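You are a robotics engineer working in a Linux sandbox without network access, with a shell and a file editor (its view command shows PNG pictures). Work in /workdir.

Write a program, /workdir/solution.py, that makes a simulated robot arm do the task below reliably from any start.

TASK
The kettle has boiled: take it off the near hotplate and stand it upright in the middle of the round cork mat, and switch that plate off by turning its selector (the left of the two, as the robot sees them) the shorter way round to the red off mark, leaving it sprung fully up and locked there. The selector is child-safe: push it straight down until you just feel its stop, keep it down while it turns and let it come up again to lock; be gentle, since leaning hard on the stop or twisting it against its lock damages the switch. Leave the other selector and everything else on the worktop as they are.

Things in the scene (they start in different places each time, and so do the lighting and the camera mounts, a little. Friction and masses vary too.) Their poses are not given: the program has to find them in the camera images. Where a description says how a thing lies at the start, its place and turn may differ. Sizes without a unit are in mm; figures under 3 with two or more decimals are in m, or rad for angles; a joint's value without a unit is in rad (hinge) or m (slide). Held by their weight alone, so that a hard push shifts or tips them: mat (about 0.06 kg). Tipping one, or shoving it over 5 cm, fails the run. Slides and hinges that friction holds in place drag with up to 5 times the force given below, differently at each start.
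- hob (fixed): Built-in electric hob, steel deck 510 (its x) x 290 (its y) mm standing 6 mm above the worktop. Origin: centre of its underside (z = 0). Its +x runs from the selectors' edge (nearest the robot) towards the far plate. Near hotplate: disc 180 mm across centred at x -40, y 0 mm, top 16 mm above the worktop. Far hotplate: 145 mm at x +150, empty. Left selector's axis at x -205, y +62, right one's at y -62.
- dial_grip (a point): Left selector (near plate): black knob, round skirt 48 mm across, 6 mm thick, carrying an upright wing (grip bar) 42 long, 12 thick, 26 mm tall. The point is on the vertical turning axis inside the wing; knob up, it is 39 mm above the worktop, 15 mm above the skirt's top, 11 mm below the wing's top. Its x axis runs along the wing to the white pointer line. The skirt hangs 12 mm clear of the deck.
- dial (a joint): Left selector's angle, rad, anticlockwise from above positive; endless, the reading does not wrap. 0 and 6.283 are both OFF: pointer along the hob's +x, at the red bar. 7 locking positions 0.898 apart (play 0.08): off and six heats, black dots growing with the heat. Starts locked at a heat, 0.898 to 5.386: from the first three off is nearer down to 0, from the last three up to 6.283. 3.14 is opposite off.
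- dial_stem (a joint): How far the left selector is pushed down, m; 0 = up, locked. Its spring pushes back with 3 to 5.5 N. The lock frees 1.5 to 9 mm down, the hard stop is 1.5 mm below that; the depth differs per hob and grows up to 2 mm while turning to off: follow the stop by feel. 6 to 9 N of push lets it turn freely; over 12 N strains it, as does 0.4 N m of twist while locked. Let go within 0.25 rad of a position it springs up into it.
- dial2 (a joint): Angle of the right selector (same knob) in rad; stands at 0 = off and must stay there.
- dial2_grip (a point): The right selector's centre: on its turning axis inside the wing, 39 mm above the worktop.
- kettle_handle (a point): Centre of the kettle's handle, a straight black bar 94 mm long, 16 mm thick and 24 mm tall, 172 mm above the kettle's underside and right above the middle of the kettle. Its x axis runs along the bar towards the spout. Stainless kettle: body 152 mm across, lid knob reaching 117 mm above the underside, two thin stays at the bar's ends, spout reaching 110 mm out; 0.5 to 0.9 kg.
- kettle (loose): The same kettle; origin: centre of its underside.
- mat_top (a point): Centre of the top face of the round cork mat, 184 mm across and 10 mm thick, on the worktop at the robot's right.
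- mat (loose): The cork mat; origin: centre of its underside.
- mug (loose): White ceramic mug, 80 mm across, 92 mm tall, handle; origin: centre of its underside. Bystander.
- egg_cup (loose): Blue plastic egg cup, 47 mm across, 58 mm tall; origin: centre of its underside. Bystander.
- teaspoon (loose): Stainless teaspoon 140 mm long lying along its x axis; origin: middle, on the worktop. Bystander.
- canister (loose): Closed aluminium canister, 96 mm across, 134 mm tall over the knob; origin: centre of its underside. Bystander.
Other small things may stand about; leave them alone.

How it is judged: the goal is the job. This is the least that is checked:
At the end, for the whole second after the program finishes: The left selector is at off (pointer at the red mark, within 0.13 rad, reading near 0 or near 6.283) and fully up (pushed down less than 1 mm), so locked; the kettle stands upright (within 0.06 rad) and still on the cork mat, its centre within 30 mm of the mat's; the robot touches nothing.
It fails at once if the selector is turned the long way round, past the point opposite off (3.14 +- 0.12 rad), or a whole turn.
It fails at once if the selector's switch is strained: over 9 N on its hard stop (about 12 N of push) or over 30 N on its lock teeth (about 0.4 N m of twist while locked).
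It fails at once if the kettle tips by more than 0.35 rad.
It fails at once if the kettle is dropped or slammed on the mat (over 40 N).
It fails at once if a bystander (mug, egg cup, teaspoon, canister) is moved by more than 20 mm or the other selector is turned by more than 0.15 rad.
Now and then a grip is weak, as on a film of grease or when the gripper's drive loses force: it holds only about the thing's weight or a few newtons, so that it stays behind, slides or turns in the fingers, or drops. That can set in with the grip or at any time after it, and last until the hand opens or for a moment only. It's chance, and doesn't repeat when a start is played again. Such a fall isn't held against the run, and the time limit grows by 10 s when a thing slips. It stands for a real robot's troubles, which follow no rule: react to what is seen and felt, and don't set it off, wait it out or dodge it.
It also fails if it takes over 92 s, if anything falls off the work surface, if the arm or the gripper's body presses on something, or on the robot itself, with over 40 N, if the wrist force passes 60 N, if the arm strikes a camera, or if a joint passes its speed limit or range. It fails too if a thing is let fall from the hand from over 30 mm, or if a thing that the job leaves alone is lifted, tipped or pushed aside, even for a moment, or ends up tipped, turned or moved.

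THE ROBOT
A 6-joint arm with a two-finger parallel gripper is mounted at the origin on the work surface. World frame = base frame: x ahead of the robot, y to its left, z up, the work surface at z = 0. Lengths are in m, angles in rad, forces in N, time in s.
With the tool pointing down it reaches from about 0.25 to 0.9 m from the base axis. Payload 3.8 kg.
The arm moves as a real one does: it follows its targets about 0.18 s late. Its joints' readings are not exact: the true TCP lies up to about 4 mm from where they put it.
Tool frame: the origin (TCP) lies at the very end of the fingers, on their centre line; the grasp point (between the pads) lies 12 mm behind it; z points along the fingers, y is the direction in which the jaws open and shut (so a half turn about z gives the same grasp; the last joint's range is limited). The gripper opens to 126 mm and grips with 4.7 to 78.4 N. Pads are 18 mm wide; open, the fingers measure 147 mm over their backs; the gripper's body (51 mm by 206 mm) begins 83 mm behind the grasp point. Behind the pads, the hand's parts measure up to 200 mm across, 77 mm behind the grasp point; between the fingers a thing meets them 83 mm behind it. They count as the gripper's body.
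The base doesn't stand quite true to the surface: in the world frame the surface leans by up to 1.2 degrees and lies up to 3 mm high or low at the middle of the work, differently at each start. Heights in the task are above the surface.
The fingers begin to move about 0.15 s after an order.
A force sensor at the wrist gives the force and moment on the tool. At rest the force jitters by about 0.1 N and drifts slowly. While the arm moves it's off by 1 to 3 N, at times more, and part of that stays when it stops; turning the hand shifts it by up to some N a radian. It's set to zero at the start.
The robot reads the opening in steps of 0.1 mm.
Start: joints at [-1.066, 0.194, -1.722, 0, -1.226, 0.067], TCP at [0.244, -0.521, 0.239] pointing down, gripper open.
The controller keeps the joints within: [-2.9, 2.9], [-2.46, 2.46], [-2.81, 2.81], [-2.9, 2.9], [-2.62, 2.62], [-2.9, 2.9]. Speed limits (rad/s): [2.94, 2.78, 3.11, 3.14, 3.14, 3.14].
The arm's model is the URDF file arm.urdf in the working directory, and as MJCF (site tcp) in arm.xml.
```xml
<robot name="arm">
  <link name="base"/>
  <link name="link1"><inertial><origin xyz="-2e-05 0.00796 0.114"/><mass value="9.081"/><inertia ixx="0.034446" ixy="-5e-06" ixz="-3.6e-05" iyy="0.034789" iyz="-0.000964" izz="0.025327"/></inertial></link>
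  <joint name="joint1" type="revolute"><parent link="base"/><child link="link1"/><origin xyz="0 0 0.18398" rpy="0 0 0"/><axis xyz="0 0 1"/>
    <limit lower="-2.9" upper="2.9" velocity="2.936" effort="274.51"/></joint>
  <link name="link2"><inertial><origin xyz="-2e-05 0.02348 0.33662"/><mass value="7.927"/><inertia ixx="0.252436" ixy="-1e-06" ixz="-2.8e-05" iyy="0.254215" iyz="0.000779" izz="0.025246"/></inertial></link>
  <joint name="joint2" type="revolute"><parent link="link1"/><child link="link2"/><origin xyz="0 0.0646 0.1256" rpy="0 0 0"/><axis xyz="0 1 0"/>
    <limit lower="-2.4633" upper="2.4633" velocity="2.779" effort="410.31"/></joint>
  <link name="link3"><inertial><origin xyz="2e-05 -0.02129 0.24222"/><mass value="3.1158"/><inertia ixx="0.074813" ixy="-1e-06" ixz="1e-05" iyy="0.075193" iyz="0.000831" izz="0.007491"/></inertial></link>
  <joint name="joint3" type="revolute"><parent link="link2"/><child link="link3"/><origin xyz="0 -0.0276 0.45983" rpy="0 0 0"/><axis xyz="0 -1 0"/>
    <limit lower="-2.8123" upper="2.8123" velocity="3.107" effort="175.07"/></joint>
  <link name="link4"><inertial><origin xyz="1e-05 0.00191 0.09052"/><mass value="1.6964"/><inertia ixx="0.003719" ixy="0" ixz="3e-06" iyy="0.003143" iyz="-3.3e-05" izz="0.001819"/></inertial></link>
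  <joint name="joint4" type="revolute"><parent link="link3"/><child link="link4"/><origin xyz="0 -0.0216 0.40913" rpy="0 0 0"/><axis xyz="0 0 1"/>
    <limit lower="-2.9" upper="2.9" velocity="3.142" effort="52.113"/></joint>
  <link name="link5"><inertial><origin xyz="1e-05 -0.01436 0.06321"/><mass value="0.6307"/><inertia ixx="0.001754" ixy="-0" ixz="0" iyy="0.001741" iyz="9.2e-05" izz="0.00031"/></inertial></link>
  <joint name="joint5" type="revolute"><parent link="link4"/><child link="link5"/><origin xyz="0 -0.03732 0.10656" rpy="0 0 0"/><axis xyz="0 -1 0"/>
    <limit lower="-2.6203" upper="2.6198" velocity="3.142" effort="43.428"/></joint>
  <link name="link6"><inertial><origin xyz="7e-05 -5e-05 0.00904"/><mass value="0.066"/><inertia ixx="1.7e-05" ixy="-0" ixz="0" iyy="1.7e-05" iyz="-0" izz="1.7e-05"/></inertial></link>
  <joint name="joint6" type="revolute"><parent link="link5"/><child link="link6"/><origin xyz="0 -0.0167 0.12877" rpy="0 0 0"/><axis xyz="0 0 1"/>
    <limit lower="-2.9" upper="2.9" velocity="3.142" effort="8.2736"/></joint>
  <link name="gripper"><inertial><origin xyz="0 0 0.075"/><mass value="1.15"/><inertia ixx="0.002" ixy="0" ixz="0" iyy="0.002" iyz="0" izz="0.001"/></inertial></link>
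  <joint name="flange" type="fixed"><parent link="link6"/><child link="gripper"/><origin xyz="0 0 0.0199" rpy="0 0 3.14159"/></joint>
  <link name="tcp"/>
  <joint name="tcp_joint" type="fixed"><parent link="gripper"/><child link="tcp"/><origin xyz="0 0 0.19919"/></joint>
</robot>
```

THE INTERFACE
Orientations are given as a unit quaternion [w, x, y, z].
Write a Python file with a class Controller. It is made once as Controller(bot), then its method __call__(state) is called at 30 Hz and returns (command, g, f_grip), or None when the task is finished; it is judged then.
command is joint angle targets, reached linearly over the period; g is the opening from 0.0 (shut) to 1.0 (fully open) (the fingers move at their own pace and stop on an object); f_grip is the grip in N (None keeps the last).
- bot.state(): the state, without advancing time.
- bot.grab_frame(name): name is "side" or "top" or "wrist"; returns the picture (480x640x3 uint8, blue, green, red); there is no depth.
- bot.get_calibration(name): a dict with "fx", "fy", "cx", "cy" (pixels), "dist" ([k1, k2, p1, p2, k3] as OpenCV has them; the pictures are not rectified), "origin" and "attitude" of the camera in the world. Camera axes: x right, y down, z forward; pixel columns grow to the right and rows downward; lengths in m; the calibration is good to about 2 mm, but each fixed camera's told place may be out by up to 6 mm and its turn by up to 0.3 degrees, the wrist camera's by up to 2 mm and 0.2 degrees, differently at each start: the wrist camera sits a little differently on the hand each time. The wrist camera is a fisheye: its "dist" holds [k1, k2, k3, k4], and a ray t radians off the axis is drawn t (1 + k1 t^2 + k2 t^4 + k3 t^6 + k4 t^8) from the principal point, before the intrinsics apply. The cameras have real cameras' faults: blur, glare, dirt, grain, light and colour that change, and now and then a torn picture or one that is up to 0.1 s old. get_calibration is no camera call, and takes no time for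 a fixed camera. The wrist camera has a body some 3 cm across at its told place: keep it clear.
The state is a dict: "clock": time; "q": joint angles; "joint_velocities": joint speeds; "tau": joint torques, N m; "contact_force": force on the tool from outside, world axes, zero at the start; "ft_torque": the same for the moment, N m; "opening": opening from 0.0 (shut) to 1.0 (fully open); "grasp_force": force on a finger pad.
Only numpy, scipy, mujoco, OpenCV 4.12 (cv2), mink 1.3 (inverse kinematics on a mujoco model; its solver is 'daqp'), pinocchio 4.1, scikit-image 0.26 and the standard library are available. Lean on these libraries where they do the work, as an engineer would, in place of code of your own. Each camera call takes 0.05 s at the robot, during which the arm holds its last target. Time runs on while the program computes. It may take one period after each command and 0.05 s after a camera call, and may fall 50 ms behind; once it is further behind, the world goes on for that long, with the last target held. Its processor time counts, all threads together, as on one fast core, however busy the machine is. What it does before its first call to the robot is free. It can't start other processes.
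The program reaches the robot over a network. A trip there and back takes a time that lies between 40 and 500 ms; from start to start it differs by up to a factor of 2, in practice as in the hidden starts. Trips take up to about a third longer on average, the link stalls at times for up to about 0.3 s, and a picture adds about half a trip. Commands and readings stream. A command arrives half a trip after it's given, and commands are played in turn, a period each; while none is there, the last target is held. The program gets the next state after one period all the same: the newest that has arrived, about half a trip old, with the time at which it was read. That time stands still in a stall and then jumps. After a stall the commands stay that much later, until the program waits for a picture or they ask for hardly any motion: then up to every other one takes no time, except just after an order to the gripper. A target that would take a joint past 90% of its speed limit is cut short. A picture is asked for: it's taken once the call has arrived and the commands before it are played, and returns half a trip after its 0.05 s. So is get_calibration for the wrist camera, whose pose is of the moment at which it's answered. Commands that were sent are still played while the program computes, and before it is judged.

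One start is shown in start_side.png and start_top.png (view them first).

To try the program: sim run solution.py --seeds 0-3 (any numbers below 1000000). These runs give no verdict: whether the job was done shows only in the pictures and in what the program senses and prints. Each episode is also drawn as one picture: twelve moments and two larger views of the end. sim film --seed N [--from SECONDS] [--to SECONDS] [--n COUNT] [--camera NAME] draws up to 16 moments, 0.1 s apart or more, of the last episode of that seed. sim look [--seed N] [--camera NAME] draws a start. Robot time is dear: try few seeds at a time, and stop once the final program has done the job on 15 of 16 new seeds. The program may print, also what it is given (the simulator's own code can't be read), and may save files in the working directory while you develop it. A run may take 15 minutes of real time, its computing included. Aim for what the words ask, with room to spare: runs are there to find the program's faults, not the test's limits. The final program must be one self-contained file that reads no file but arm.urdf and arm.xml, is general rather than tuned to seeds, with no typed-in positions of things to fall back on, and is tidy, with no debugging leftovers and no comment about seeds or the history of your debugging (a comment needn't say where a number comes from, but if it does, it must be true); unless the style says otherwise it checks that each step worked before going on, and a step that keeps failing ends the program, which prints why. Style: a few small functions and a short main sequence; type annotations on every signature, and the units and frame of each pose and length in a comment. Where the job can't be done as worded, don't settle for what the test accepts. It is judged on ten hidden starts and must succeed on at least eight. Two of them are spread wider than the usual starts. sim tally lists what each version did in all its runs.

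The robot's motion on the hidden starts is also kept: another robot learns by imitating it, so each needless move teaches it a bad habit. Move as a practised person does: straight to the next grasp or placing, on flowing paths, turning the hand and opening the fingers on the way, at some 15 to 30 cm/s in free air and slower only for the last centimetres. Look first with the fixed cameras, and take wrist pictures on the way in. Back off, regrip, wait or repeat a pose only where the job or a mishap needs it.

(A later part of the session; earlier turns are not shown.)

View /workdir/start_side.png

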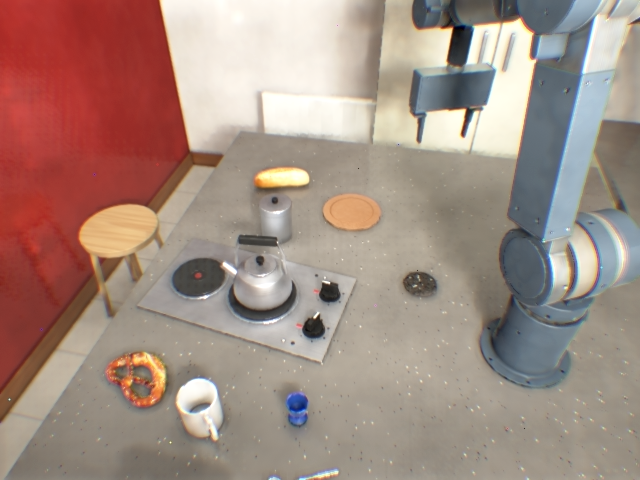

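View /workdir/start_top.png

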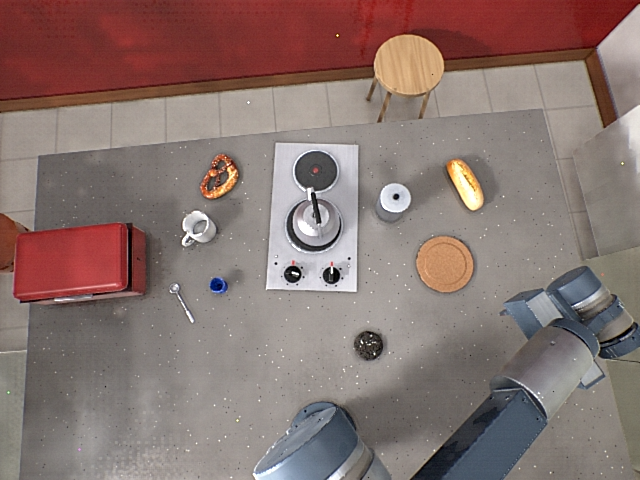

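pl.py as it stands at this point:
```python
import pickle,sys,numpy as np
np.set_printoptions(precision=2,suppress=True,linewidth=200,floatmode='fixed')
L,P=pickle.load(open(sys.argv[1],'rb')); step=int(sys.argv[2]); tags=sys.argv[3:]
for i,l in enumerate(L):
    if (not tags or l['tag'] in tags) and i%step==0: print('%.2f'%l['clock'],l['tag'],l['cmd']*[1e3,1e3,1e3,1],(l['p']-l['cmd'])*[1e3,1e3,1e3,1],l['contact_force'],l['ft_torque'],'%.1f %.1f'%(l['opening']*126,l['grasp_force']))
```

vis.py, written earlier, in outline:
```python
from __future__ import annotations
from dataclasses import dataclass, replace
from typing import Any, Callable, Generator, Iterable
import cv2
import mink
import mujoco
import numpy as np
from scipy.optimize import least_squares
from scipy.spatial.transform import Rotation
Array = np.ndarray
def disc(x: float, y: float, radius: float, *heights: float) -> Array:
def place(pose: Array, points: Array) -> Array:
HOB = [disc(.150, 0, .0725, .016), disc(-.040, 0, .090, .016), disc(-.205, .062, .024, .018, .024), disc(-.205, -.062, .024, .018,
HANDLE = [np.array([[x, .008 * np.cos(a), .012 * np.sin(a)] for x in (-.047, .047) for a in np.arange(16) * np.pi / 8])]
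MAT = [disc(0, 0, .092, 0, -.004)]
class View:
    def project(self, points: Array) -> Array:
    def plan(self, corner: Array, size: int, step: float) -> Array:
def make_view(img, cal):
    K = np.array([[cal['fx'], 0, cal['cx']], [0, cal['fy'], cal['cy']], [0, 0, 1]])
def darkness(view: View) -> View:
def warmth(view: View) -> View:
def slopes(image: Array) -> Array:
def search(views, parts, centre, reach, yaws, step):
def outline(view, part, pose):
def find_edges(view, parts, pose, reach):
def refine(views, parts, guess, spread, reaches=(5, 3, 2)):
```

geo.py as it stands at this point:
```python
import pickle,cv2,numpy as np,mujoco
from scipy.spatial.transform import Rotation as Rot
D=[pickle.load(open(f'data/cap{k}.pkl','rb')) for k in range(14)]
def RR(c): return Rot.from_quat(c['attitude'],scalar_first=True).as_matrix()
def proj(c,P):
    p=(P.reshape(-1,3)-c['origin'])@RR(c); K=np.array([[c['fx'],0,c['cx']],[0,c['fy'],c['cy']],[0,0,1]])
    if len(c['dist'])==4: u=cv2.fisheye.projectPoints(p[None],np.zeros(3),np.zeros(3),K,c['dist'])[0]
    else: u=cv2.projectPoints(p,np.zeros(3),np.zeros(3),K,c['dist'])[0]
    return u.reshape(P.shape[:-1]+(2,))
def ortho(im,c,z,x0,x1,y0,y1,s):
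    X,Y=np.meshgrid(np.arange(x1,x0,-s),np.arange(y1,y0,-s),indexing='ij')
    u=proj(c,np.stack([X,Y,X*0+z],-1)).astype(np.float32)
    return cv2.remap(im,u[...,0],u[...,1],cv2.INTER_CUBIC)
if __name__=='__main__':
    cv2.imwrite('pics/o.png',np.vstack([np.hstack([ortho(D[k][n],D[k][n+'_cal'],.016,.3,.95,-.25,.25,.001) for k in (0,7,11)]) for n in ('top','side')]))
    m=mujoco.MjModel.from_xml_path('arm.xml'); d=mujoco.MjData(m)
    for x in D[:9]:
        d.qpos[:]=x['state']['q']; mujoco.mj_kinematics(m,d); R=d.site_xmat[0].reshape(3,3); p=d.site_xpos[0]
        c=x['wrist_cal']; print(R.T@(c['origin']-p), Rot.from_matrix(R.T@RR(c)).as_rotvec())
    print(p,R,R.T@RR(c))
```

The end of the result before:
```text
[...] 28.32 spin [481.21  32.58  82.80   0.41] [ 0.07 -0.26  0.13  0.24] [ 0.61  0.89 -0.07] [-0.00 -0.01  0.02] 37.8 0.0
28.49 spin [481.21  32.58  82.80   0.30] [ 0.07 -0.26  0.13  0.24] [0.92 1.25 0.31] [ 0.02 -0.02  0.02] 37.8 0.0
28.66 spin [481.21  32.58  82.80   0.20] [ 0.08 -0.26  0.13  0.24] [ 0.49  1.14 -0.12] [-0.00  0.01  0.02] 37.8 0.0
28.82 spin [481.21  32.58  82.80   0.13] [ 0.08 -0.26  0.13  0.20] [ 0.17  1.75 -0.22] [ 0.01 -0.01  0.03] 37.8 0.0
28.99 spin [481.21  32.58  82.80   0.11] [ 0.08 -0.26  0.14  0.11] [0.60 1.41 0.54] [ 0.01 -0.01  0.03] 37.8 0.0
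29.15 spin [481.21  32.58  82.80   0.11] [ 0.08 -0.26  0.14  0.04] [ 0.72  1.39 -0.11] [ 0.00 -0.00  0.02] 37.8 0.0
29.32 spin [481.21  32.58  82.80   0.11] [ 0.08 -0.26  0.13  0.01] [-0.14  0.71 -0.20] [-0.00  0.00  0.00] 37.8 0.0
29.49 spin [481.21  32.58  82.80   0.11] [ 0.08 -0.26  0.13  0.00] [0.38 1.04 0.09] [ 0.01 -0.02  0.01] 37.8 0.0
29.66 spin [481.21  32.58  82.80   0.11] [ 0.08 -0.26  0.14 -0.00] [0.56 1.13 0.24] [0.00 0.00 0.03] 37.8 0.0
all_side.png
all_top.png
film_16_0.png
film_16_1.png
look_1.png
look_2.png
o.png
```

```bash
cd /workdir; python pl.py log/r1.pkl 4 grip place grip2 push hold spin| cut -c1-150; python - <<'E'
import pickle,cv2,numpy as np
R=[]
for k in (0,1):
    L,P=pickle.load(open(f'log/r{k}.pkl','rb'))
    R.append(np.hstack([cv2.resize(p[2][130:350,200:440],None,fx=2,fy=2,interpolation=cv2.INTER_CUBIC) for p in P[3:]]))
cv2.imwrite('pics/o.png',np.vstack(R+[np.hstack([p[2] for p in P[3:6]])]))
E
```

View /workdir/pics/o.png

View /workdir/pics/film_16_0.png

```text
6.01 grip [640.37 -10.14 175.61   0.18] [-0.11  3.72  7.52  0.00] [-1.52  0.03 -0.56] [-0.02  0.05  0.01] 69.3 0.0
6.14 grip [640.37 -10.14 175.61   0.18] [-0.31  1.51  1.52  0.00] [-1.66 -0.60 -0.30] [-0.02  0.04  0.02] 69.3 0.0
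6.28 grip [640.37 -10.14 175.61   0.18] [0.21 0.47 0.60 0.00] [-1.45 -0.62 -0.22] [-0.03  0.03  0.00] 65.7 0.0
6.41 grip [640.37 -10.14 175.61   0.18] [0.38 0.15 0.49 0.00] [-1.27 -0.45 -0.17] [-0.02  0.04  0.01] 39.5 0.0
6.54 grip [640.37 -10.14 175.61   0.18] [ 0.08  0.01  0.12 -0.00] [-0.99 -2.90 -7.90] [-0.56 -0.17 -0.01] 15.6 59.9
6.67 grip [640.37 -10.14 175.61   0.18] [-0.19  0.08 -0.10  0.00] [-1.78  1.46  1.59] [0.17 0.01 0.02] 15.6 59.9
6.81 grip [640.37 -10.14 175.61   0.18] [-0.20  0.08 -0.10  0.00] [-1.63  1.41  1.37] [0.17 0.00 0.01] 15.6 59.9
6.94 grip [640.37 -10.14 175.61   0.18] [-0.20  0.08 -0.10  0.00] [-1.79  1.61  1.33] [ 0.17  0.01 -0.00] 15.6 59.9
7.08 grip [640.37 -10.14 175.61   0.18] [-0.20  0.08 -0.10  0.00] [-1.71  1.58  1.37] [0.16 0.01 0.02] 15.6 59.9
10.41 place [ 440.00 -320.00  184.01    0.18] [ 0.14 -0.99  2.12 -0.00] [-1.70 -0.47 -7.49] [-0.01  0.08  0.01] 15.6 59.9
10.54 place [ 440.00 -320.00  183.21    0.18] [-0.22 -0.77  2.13 -0.00] [-1.47 -0.38 -7.59] [-0.01  0.09  0.01] 15.6 59.9
10.68 place [ 440.00 -320.00  182.41    0.18] [-0.32 -0.71  2.32 -0.00] [-1.44 -0.53 -7.31] [-0.02  0.07  0.02] 15.6 59.9
10.81 place [ 440.00 -320.00  181.61    0.18] [-0.39 -0.66  2.25 -0.00] [-1.70 -0.60 -7.25] [-0.02  0.09  0.01] 15.6 59.9
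10.94 place [ 440.00 -320.00  180.81    0.18] [-0.46 -0.62  2.13 -0.00] [-1.52 -0.49 -7.75] [-0.01  0.09  0.03] 15.6 59.9
11.07 place [ 440.00 -320.00  180.01    0.18] [-0.46 -0.62  2.11 -0.00] [-1.77 -0.38 -8.00] [-0.02  0.08  0.03] 15.6 59.9
11.21 place [ 440.00 -320.00  179.21    0.18] [-0.45 -0.62  2.11 -0.00] [-1.77 -0.37 -8.05] [-0.01  0.09  0.01] 15.6 59.9
11.34 place [ 440.00 -320.00  178.41    0.18] [-0.45 -0.62  2.11 -0.00] [-1.98 -0.34 -8.11] [-0.01  0.10  0.02] 15.6 59.9
11.47 place [ 440.00 -320.00  177.61    0.18] [-0.41 -0.56  2.11 -0.00] [-1.70 -0.63 -8.36] [-0.07  0.12  0.01] 15.6 59.9
11.61 place [ 440.00 -320.00  176.81    0.18] [-0.03 -0.05  2.11 -0.00] [-1.78 -0.40 -7.55] [-0.01  0.09  0.02] 15.6 59.9
11.74 place [ 440.00 -320.00  176.01    0.18] [0.08 0.11 2.11 0.00] [-1.31 -0.76 -7.59] [-0.02  0.08  0.00] 15.6 59.9
11.88 place [ 440.00 -320.00  175.21    0.18] [0.08 0.12 2.12 0.00] [-1.41 -0.68 -7.86] [-0.03  0.08  0.01] 15.6 59.9
12.01 place [ 440.00 -320.00  174.41    0.18] [0.08 0.11 2.11 0.00] [-1.23 -0.86 -8.09] [-0.02  0.07  0.02] 15.6 59.9
12.14 place [ 440.00 -320.00  173.61    0.18] [0.08 0.11 2.11 0.00] [-1.27 -0.56 -7.82] [-0.02  0.08  0.02] 15.6 59.9
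12.28 place [ 440.00 -320.00  172.81    0.18] [0.08 0.12 2.11 0.00] [-1.77 -0.28 -7.79] [0.00 0.09 0.02] 15.6 59.9
12.41 place [ 440.00 -320.00  172.01    0.18] [0.08 0.12 2.11 0.00] [-2.07 -0.20 -7.72] [-0.01  0.09  0.01] 15.6 59.9
12.54 place [ 440.00 -320.00  171.21    0.18] [0.08 0.12 2.11 0.00] [-1.35 -0.32 -7.54] [-0.01  0.07  0.02] 15.6 59.9
12.67 place [ 440.00 -320.00  170.41    0.18] [0.08 0.12 2.16 0.00] [-1.66 -0.51 -7.69] [-0.01  0.08  0.02] 15.6 59.9
12.81 place [ 440.00 -320.00  169.61    0.18] [0.08 0.12 2.11 0.00] [-1.04  0.23 -7.61] [-0.00  0.07  0.01] 15.6 59.9
12.94 place [ 440.00 -320.00  168.81    0.18] [0.08 0.12 2.11 0.00] [-1.37 -0.66 -7.54] [-0.02  0.08  0.02] 15.6 59.9
13.07 place [ 440.00 -320.00  168.01    0.18] [0.08 0.11 2.11 0.00] [-1.01 -0.48 -7.59] [-0.02  0.08 -0.00] 15.6 59.9
13.21 place [ 440.00 -320.00  167.21    0.18] [0.08 0.12 2.11 0.00] [-1.34 -0.65 -7.46] [-0.03  0.07  0.01] 15.6 59.9
13.34 place [ 440.00 -320.00  166.41    0.18] [0.08 0.12 2.11 0.00] [-1.93 -0.59 -7.46] [-0.01  0.10  0.02] 15.6 59.9
13.47 place [ 440.00 -320.00  165.61    0.18] [0.08 0.12 2.11 0.00] [-2.19 -0.46 -7.55] [-0.02  0.10  0.02] 15.6 59.9
13.61 place [ 440.00 -320.00  164.81    0.18] [0.08 0.12 2.11 0.00] [-1.61 -0.38 -7.50] [-0.02  0.10  0.01] 15.6 59.9
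13.74 place [ 440.00 -320.00  164.01    0.18] [0.08 0.12 2.11 0.00] [-1.32 -0.65 -7.66] [-0.02  0.07  0.02] 15.6 59.9
13.87 place [ 440.00 -320.00  163.81    0.18] [0.10 0.13 2.04 0.00] [-2.31  2.99  2.83] [0.69 0.24 0.02] 15.6 59.9
14.01 place [ 440.00 -320.00  163.81    0.18] [0.13 0.13 2.00 0.00] [-3.68  6.26 12.52] [ 1.34  0.50 -0.01] 15.6 59.8
14.14 place [ 440.00 -320.00  163.81    0.18] [0.15 0.13 1.99 0.00] [-3.96  7.24 15.61] [1.55 0.59 0.02] 15.6 59.8
14.28 place [ 440.00 -320.00  163.81    0.18] [0.26 0.05 2.01 0.00] [-5.69  8.24 19.21] [1.79 0.95 0.03] 15.6 59.8
14.41 place [ 440.00 -320.00  163.81    0.18] [0.26 0.05 2.02 0.00] [-5.87  8.34 19.17] [1.79 0.96 0.02] 15.6 59.8
21.07 grip2 [477.07  74.92  34.00   2.54] [ 0.37  0.10  0.29 -0.00] [ 0.86 -2.13 -0.17] [-0.07 -0.04  0.02] 25.2 0.0
21.21 grip2 [477.07  74.92  34.00   2.54] [-0.32 -0.06 -0.07 -0.00] [ 0.06 -2.21  0.11] [-0.07 -0.00  0.01] 25.2 0.0
21.34 grip2 [477.07  74.92  34.00   2.54] [-0.39 -0.08 -0.10 -0.00] [ 0.17 -2.18  0.24] [-0.05 -0.01  0.02] 14.5 0.0
21.48 grip2 [477.07  74.92  34.00   2.54] [-0.35 -0.04 -0.09 -0.00] [ 0.61  0.95 -0.32] [ 0.66 -0.17  0.02] 11.9 15.0
21.61 grip2 [477.07  74.92  34.00   2.54] [-0.35 -0.04 -0.09 -0.00] [ 0.55  0.93 -0.64] [ 0.65 -0.16  0.03] 11.9 15.0
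21.74 grip2 [477.07  74.92  34.00   2.54] [-0.35 -0.04 -0.09 -0.00] [ 0.54  0.72 -0.49] [ 0.64 -0.17  0.03] 11.9 15.0
21.88 grip2 [477.07  74.92  34.00   2.54] [-0.35 -0.04 -0.09 -0.00] [ 0.59  0.73 -0.88] [ 0.64 -0.15  0.04] 11.9 15.0
22.01 push [477.07  74.92  33.80   2.54] [-0.39 -0.05 -0.10 -0.00] [1.24 1.67 3.18] [ 0.79 -0.32  0.02] 11.9 15.0
22.14 push [477.07  74.92  33.40   2.54] [-0.36 -0.04  0.12 -0.00] [0.65 1.35 3.14] [ 0.74 -0.17  0.03] 11.9 15.0
22.27 push [477.07  74.92  33.00   2.54] [-0.36 -0.04  0.49 -0.00] [0.51 1.29 3.00] [ 0.76 -0.18  0.03] 11.9 15.0
22.41 push [477.07  74.92  32.60   2.54] [-0.40 -0.05  0.75 -0.00] [1.77 1.80 3.13] [ 0.83 -0.39  0.04] 11.9 15.0
22.54 push [477.07  74.92  32.20   2.54] [-0.33 -0.03  0.84 -0.00] [0.04 0.99 3.15] [ 0.73 -0.00  0.03] 11.9 15.0
22.68 push [477.07  74.92  31.80   2.54] [-0.31 -0.03  0.90 -0.00] [-0.74  0.58  3.06] [0.70 0.12 0.03] 11.9 15.0
22.81 push [477.07  74.92  31.40   2.54] [-0.28 -0.02  0.96 -0.00] [-1.46  0.98  3.23] [0.67 0.27 0.04] 11.9 15.0
22.94 push [477.07  74.92  31.00   2.54] [-0.25 -0.01  1.01 -0.00] [-2.04  1.01  3.48] [0.64 0.42 0.03] 11.9 15.0
23.07 push [477.07  74.92  30.60   2.54] [-0.22 -0.01  1.05 -0.00] [-2.82  0.11  3.80] [0.60 0.62 0.02] 11.9 15.0
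23.21 push [477.07  74.92  30.20   2.54] [-0.19  0.00  1.08 -0.00] [-3.96  0.49  3.54] [0.57 0.81 0.01] 11.9 15.0
23.34 push [477.07  74.92  29.80   2.54] [-0.21  0.00  0.98 -0.00] [-3.33  0.75  3.60] [0.64 0.72 0.02] 11.9 15.0
23.48 push [477.07  74.92  29.40   2.54] [-0.21  0.00  0.93 -0.00] [-3.37  0.76  3.80] [0.68 0.71 0.02] 11.9 15.0
23.61 push [477.07  74.92  29.00   2.54] [-0.19  0.01  0.98 -0.00] [-3.74  0.65  4.24] [0.66 0.79 0.02] 11.9 15.0
23.74 hold [477.07  74.92  28.80   2.54] [-0.16  0.01  0.92 -0.00] [-4.44  0.22  8.03] [0.60 0.96 0.01] 11.9 15.0
23.88 hold [477.07  74.92  28.80   2.54] [-0.12  0.01  0.70 -0.00] [-5.12 -0.10 11.77] [0.53 1.11 0.03] 11.9 15.0
24.01 hold [477.07  74.92  28.80   2.54] [-0.10  0.02  0.51 -0.00] [-5.73  0.17 13.14] [0.61 1.17 0.02] 11.9 15.0
24.14 hold [477.07  74.92  28.80   2.54] [-0.08  0.02  0.46 -0.00] [-5.52 -0.51 13.18] [0.44 1.21 0.00] 11.9 15.0
24.27 hold [477.07  74.92  28.80   2.54] [-0.08  0.02  0.45 -0.00] [-5.50 -0.48 13.09] [0.44 1.21 0.00] 11.9 15.0
24.41 hold [477.07  74.92  28.80   2.54] [-0.08  0.02  0.45 -0.00] [-5.58 -0.27 13.23] [0.46 1.23 0.00] 11.9 15.0
24.54 hold [477.07  74.92  28.80   2.54] [-0.08  0.02  0.45 -0.00] [-5.43 -0.44 13.10] [0.45 1.21 0.01] 11.9 15.0
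24.68 hold [477.07  74.92  28.80   2.54] [-0.09  0.02  0.45 -0.00] [-5.18 -0.51 13.25] [ 0.43  1.22 -0.00] 11.9 15.0
26.54 spin [477.07  74.92  88.80   2.54] [-0.92 -0.20 -1.09  0.00] [-0.11 -2.32 -0.07] [-0.08 -0.00  0.02] 37.8 0.0
26.68 spin [477.07  74.92  88.80   2.53] [-0.56 -0.12 -0.82  0.01] [-0.22 -2.46 -0.34] [-0.09  0.00  0.01] 37.8 0.0
26.81 spin [477.07  74.92  88.80   2.48] [-0.41 -0.08 -0.70  0.06] [-0.11 -2.75 -0.45] [-0.08  0.00  0.02] 37.8 0.0
26.92 spin [477.07  74.92  88.80   2.41] [-0.18 -0.02 -0.21  0.13] [-0.10 -2.43 -0.34] [-0.08  0.01  0.02] 37.8 0.0
26.92 spin [477.07  74.92  88.80   2.32] [-0.18 -0.02 -0.21  0.22] [-0.10 -2.43 -0.34] [-0.08  0.01  0.02] 37.8 0.0
27.21 spin [477.07  74.92  88.80   2.23] [-0.05  0.00  0.07  0.25] [-0.40 -2.13 -0.15] [-0.06  0.00  0.00] 37.8 0.0
27.34 spin [477.07  74.92  88.80   2.14] [-0.06  0.00  0.07  0.31] [ 0.07 -1.89 -0.21] [-0.06 -0.01  0.01] 37.8 0.0
27.48 spin [477.07  74.92  88.80   2.05] [-0.06  0.00  0.07  0.34] [-0.70 -1.76  0.16] [-0.08 -0.00  0.01] 37.8 0.0
27.61 spin [477.07  74.92  88.80   1.97] [-0.06  0.00  0.06  0.35] [-0.22 -2.24  0.04] [-0.08  0.01  0.01] 37.8 0.0
27.74 spin [477.07  74.92  88.80   1.88] [-0.06  0.01  0.07  0.35] [-0.53 -2.52 -0.21] [-0.09  0.01  0.02] 37.8 0.0
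27.88 spin [477.07  74.92  88.80   1.79] [-0.06  0.00  0.07  0.35] [-0.73 -2.67  0.03] [-0.07  0.00  0.03] 37.8 0.0
28.01 spin [477.07  74.92  88.80   1.70] [-0.05  0.01  0.07  0.35] [-0.48 -2.14 -0.22] [-0.07  0.01  0.02] 37.8 0.0
28.14 spin [477.07  74.92  88.80   1.61] [-0.06  0.00  0.07  0.35] [-0.19 -1.74 -0.87] [-0.07  0.01  0.02] 37.8 0.0
28.27 spin [477.07  74.92  88.80   1.52] [-0.06  0.00  0.07  0.35] [-1.39 -2.40 -0.14] [-0.10  0.03  0.03] 37.8 0.0
28.41 spin [477.07  74.92  88.80   1.44] [-0.06  0.00  0.07  0.35] [-1.18 -2.64  0.08] [-0.08  0.04  0.03] 37.8 0.0
28.54 spin [477.07  74.92  88.80   1.35] [-0.06  0.00  0.07  0.35] [-0.94 -2.56 -0.31] [-0.07  0.04  0.03] 37.8 0.0
28.68 spin [477.07  74.92  88.80   1.26] [-0.06  0.01  0.07  0.35] [-1.12 -2.16  0.21] [-0.06  0.03  0.02] 37.8 0.0
28.81 spin [477.07  74.92  88.80   1.17] [-0.06  0.00  0.07  0.35] [-1.36 -1.97 -0.14] [-0.06  0.03  0.03] 37.8 0.0
28.94 spin [477.07  74.92  88.80   1.08] [-0.06  0.00  0.07  0.35] [-0.88 -1.77  0.52] [-0.07  0.03  0.03] 37.8 0.0
29.07 spin [477.07  74.92  88.80   0.99] [-0.06  0.01  0.07  0.35] [-0.79 -2.16 -0.02] [-0.05  0.03  0.01] 37.8 0.0
29.21 spin [477.07  74.92  88.80   0.91] [-0.06  0.01  0.07  0.35] [-1.60 -2.54 -0.22] [-0.07  0.05  0.03] 37.8 0.0
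29.34 spin [477.07  74.92  88.80   0.82] [-0.06  0.00  0.07  0.35] [-1.59 -1.23  0.41] [-0.05  0.07  0.01] 37.8 0.0
29.48 spin [477.07  74.92  88.80   0.73] [-0.06  0.00  0.07  0.35] [-1.19 -1.46 -0.32] [-0.07  0.04  0.02] 37.8 0.0
29.61 spin [477.07  74.92  88.80   0.64] [-0.06  0.00  0.07  0.35] [-1.55 -0.84 -0.95] [-0.04  0.04  0.03] 37.8 0.0
29.74 spin [477.07  74.92  88.80   0.55] [-0.06  0.00  0.07  0.35] [-1.16 -0.87 -0.08] [-0.05  0.04  0.01] 37.8 0.0
29.88 spin [477.07  74.92  88.80   0.46] [-0.05  0.00  0.07  0.35] [-1.71 -0.58 -0.47] [-0.02  0.07  0.03] 37.8 0.0
30.00 spin [477.07  74.92  88.80   0.38] [-0.06  0.01  0.07  0.36] [-1.61 -1.07 -0.84] [-0.05  0.05  0.02] 37.8 0.0
30.14 spin [477.07  74.92  88.80   0.29] [-0.06  0.00  0.07  0.35] [-1.60 -1.05  0.75] [-0.04  0.04  0.02] 37.8 0.0
30.15 spin [477.07  74.92  88.80   0.20] [-0.05  0.01  0.07  0.43] [-2.03 -1.16  0.19] [-0.03  0.05  0.02] 37.8 0.0
30.41 spin [477.07  74.92  88.80   0.11] [-0.06  0.00  0.07  0.35] [-1.08 -1.16  0.00] [-0.02  0.06  0.02] 37.8 0.0
30.54 spin [477.07  74.92  88.80   0.02] [-0.06  0.00  0.07  0.35] [-1.66 -0.78  0.19] [-0.03  0.06  0.02] 37.8 0.0
30.68 spin [477.07  74.92  88.80  -0.06] [-0.06  0.00  0.07  0.35] [-1.83 -0.77  0.22] [-0.00  0.05  0.01] 37.8 0.0
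30.81 spin [477.07  74.92  88.80  -0.12] [-0.06  0.00  0.07  0.32] [-1.72 -0.34  0.19] [-0.02  0.05  0.01] 37.8 0.0
30.94 spin [477.07  74.92  88.80  -0.15] [-0.06  0.00  0.07  0.26] [-1.91 -0.94  0.65] [-0.02  0.05 -0.00] 37.8 0.0
31.07 spin [477.07  74.92  88.80  -0.15] [-0.06  0.00  0.07  0.17] [-2.02 -0.40 -0.10] [-0.00  0.06  0.01] 37.8 0.0
31.21 spin [477.07  74.92  88.80  -0.15] [-0.06  0.00  0.07  0.09] [-1.42 -0.27 -0.06] [-0.01  0.05  0.00] 37.8 0.0
31.34 spin [477.07  74.92  88.80  -0.15] [-0.06  0.00  0.07  0.04] [-1.70 -0.38  0.27] [-0.02  0.04  0.01] 37.8 0.0
31.48 spin [477.07  74.92  88.80  -0.15] [-0.06  0.01  0.07  0.01] [-1.31 -0.12  0.04] [-0.01  0.04  0.01] 37.8 0.0
31.61 spin [477.07  74.92  88.80  -0.15] [-0.06  0.00  0.07  0.00] [-1.40 -0.00  0.09] [-0.01  0.05  0.02] 37.8 0.0
31.74 spin [477.07  74.92  88.80  -0.15] [-0.06  0.01  0.07  0.00] [-1.42 -0.09  0.08] [-0.01  0.04  0.02] 37.8 0.0
```

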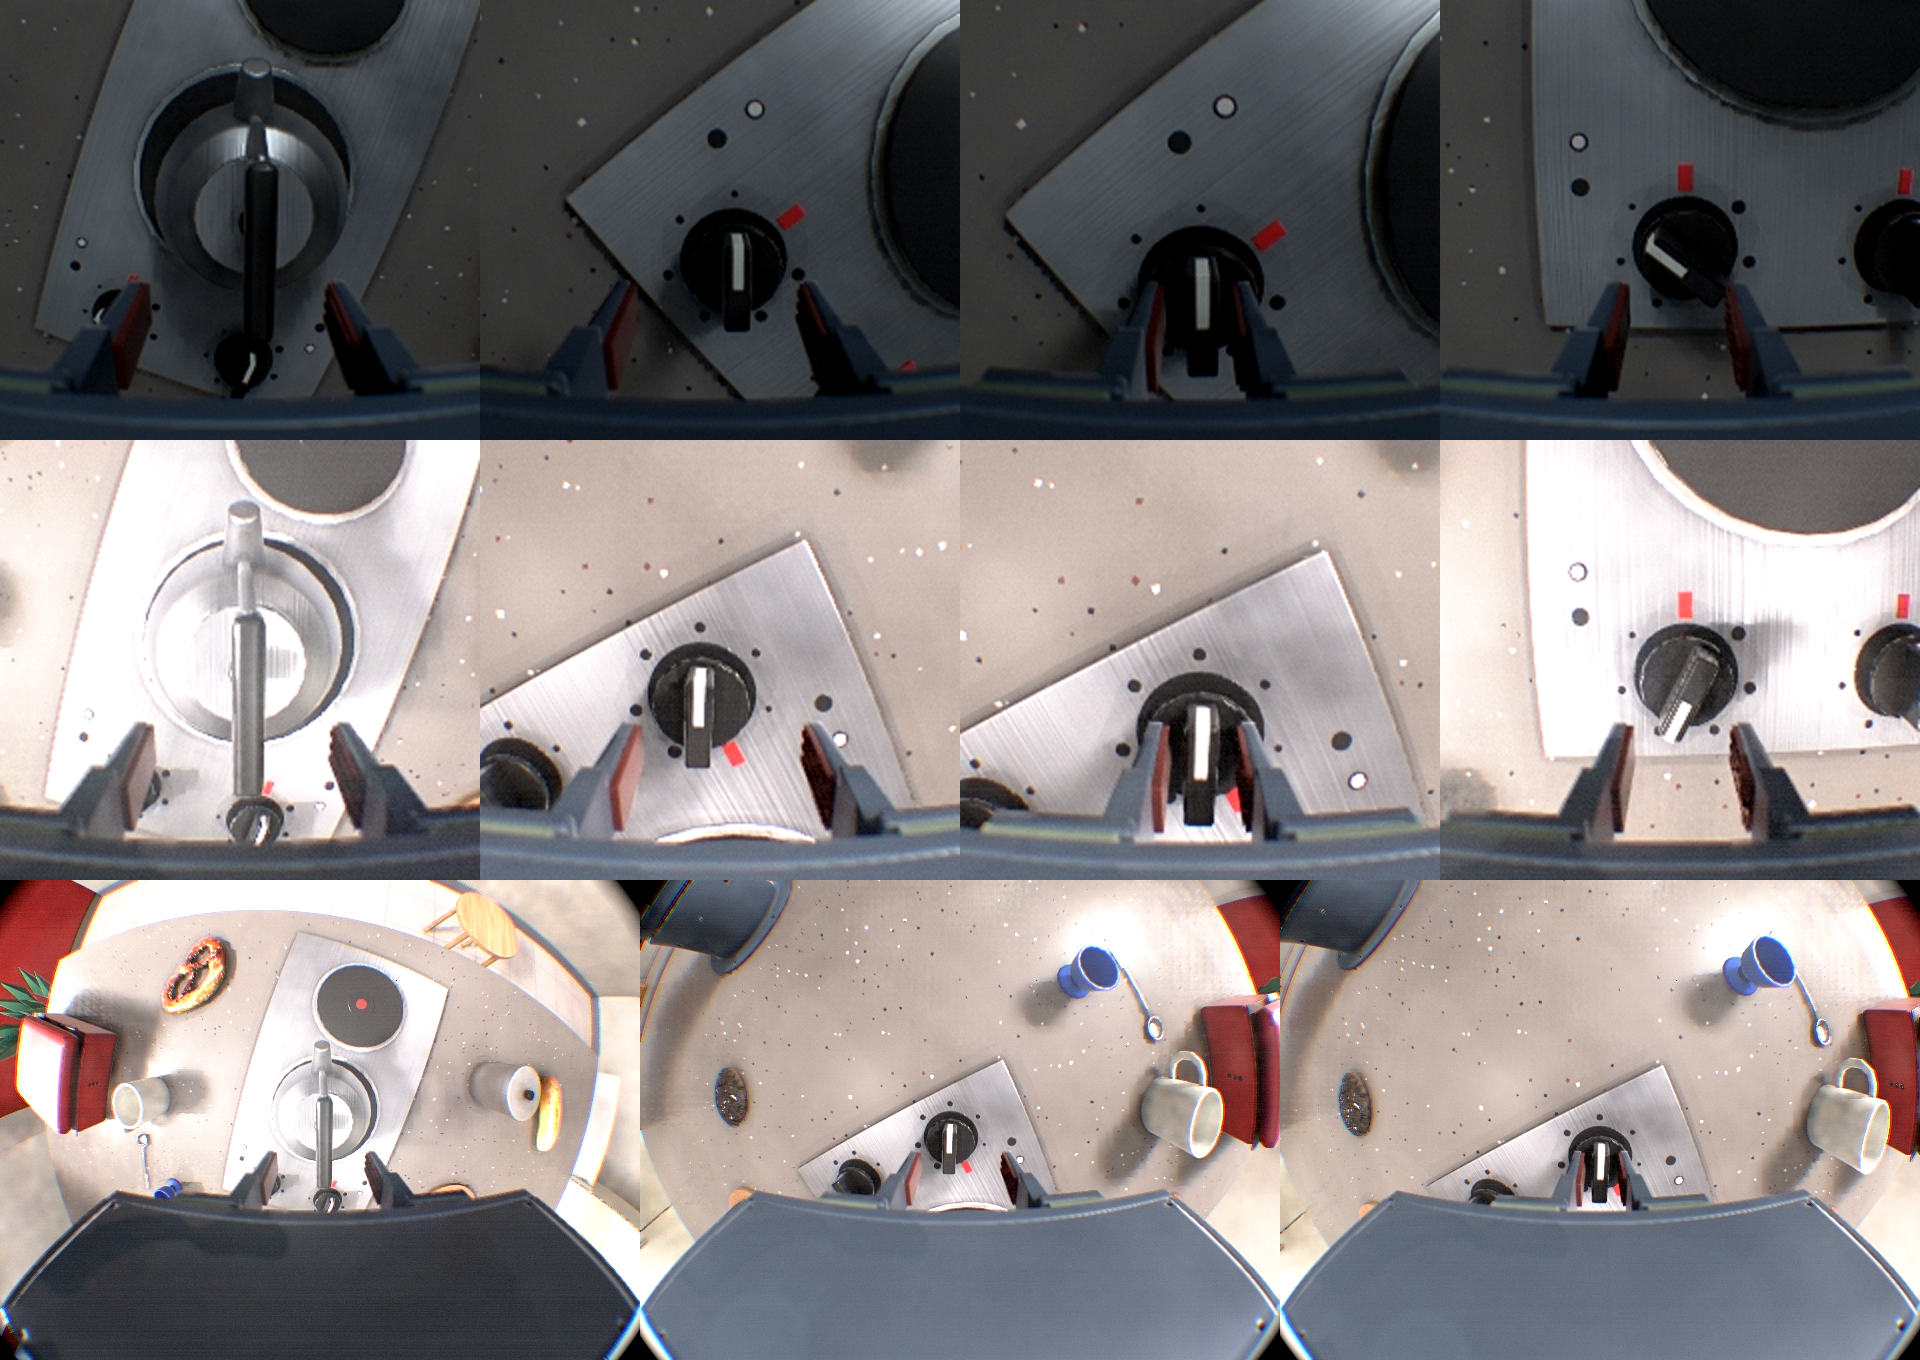

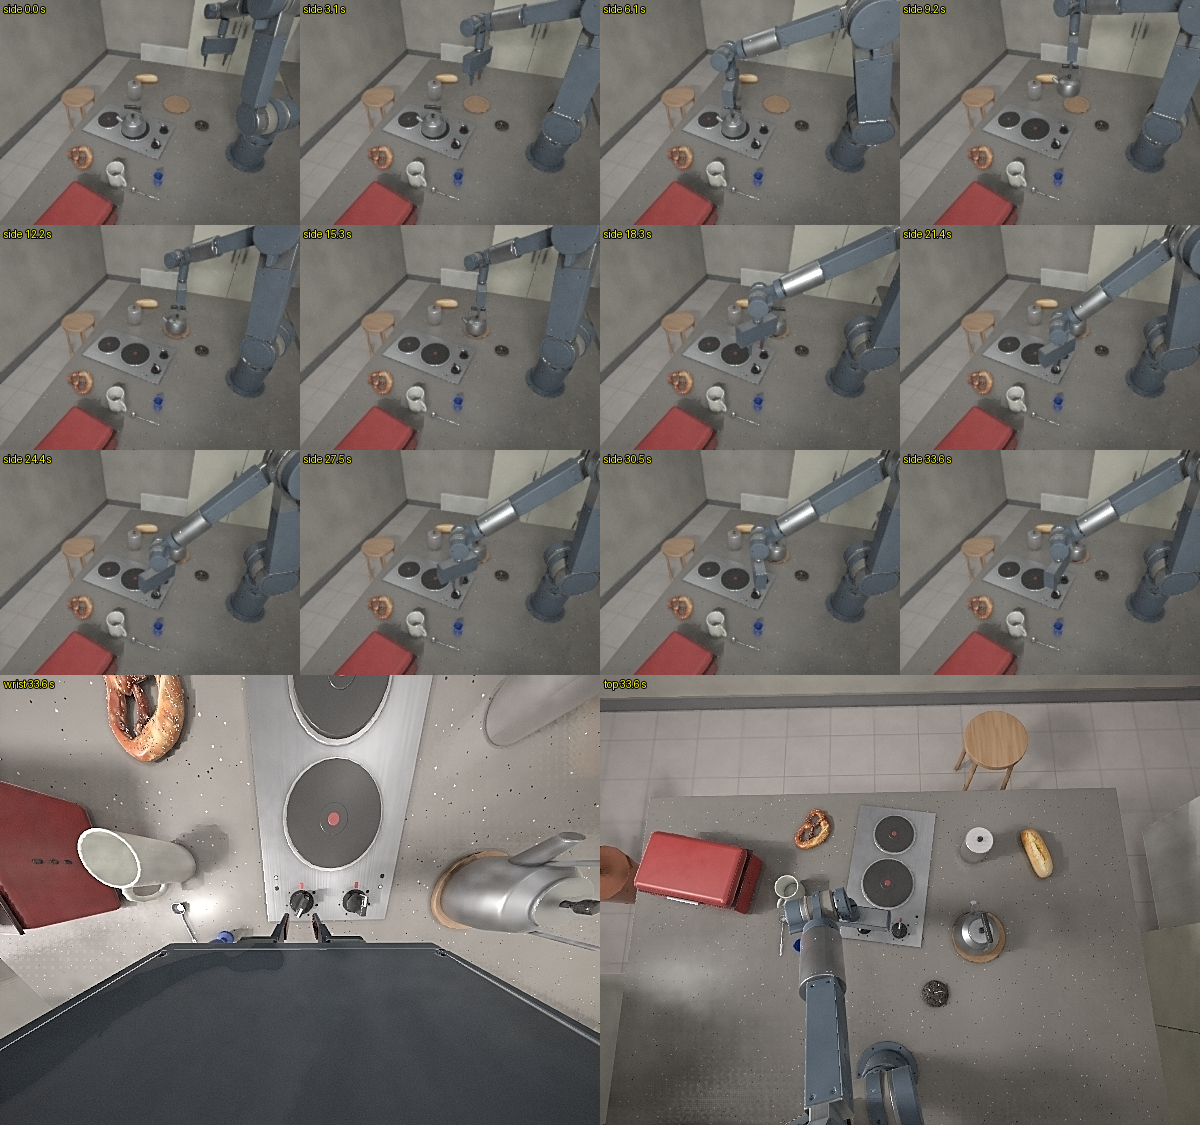

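```bash
cd /workdir; cat > t3.py <<'E'
from vis import *
from geo import D
import pickle
np.set_printoptions(precision=2,suppress=True,linewidth=200)
m=mujoco.MjModel.from_xml_path('arm.xml'); dd=mujoco.MjData(m)
def toolview(im,cal,q):
    dd.qpos[:]=q; mujoco.mj_kinematics(m,dd); R=dd.site_xmat[0].reshape(3,3); p=dd.site_xpos[0]
    v=make_view(im,cal); v.origin=R.T@(v.origin-p); v.axes=R.T@v.axes; return v
F=[np.array([[x,s*y,z] for x in(-.009,.009) for y,z in((.063,0),(.069,0),(.063,-.03),(.0735,-.03))]) for s in(-1,1)]
ims=[];X=[]
for d in D:
    v=toolview(d['wrist'],d['wrist_cal'],d['state']['q'])
    x,q=refine([darkness(v)],F,np.zeros(4),[.003,.003,.003,1e-4],(4,2,2)); print(x*1e3,q); X.append(x)
    im=cv2.resize(cv2.normalize(v.image[260:320,190:450],None,0,255,cv2.NORM_MINMAX),None,fx=7,fy=7,interpolation=cv2.INTER_CUBIC)
    for f in F:
        for u in v.project(place(x,outline(v,f,x)[0])): cv2.circle(im,tuple(np.int32((u-[190,260]+.5)*7)),1,(0,255,0),-1)
    ims.append(im)
print(np.mean(X,0)*1e3,np.std(X,0)*1e3)
cv2.imwrite('pics/o.png',np.vstack([ims[i] for i in (0,2,7)]))
# knob plan views
r=[]
for k,c in((0,[.4812,.0326]),(1,[.4771,.0749])):
    L,P=pickle.load(open(f'log/r{k}.pkl','rb'))
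    r.append(np.hstack([cv2.normalize(make_view(P[i][2],P[i][3]).plan(np.r_[c,z]-[.075,.075,0],500,.0003),None,0,255,cv2.NORM_MINMAX) for i,z in((6,.006),(4,.006),(4,.05))]))
cv2.imwrite('pics/o2.png',np.vstack(r))
E
python t3.py
```

View /workdir/pics/o.png

View /workdir/pics/o2.png

```text
[-0.38  1.33 -1.43 -0.  ] 0.5555555555555556
[ 0.61 -0.2  -2.7   0.  ] 0.5972222222222222
[-0.16  0.97 -4.68  0.  ] 0.5555555555555556
[ 1.26  0.8  -2.45  0.  ] 0.5138888888888888
[ 2.48  1.03 -3.18  0.  ] 0.5416666666666666
[ 1.76  0.66 -2.38  0.  ] 0.6527777777777778
[ 1.29  1.71 -1.6  -0.  ] 0.7361111111111112
[ 1.54  0.99 -3.95  0.  ] 0.625
[ 2.05  1.02 -4.17 -0.  ] 0.5833333333333334
[ 1.21  1.41 -3.6   0.  ] 0.5416666666666666
[ 0.66  0.22 -2.47  0.  ] 0.625
[ 0.3   2.25 -2.55 -0.  ] 0.6527777777777778
[ 1.07  2.29 -1.34  0.  ] 0.6388888888888888
[ 1.62  0.86 -2.42  0.  ] 0.625
[ 1.09  1.1  -2.78  0.  ] [0.79 0.66 0.98 0.  ]
```

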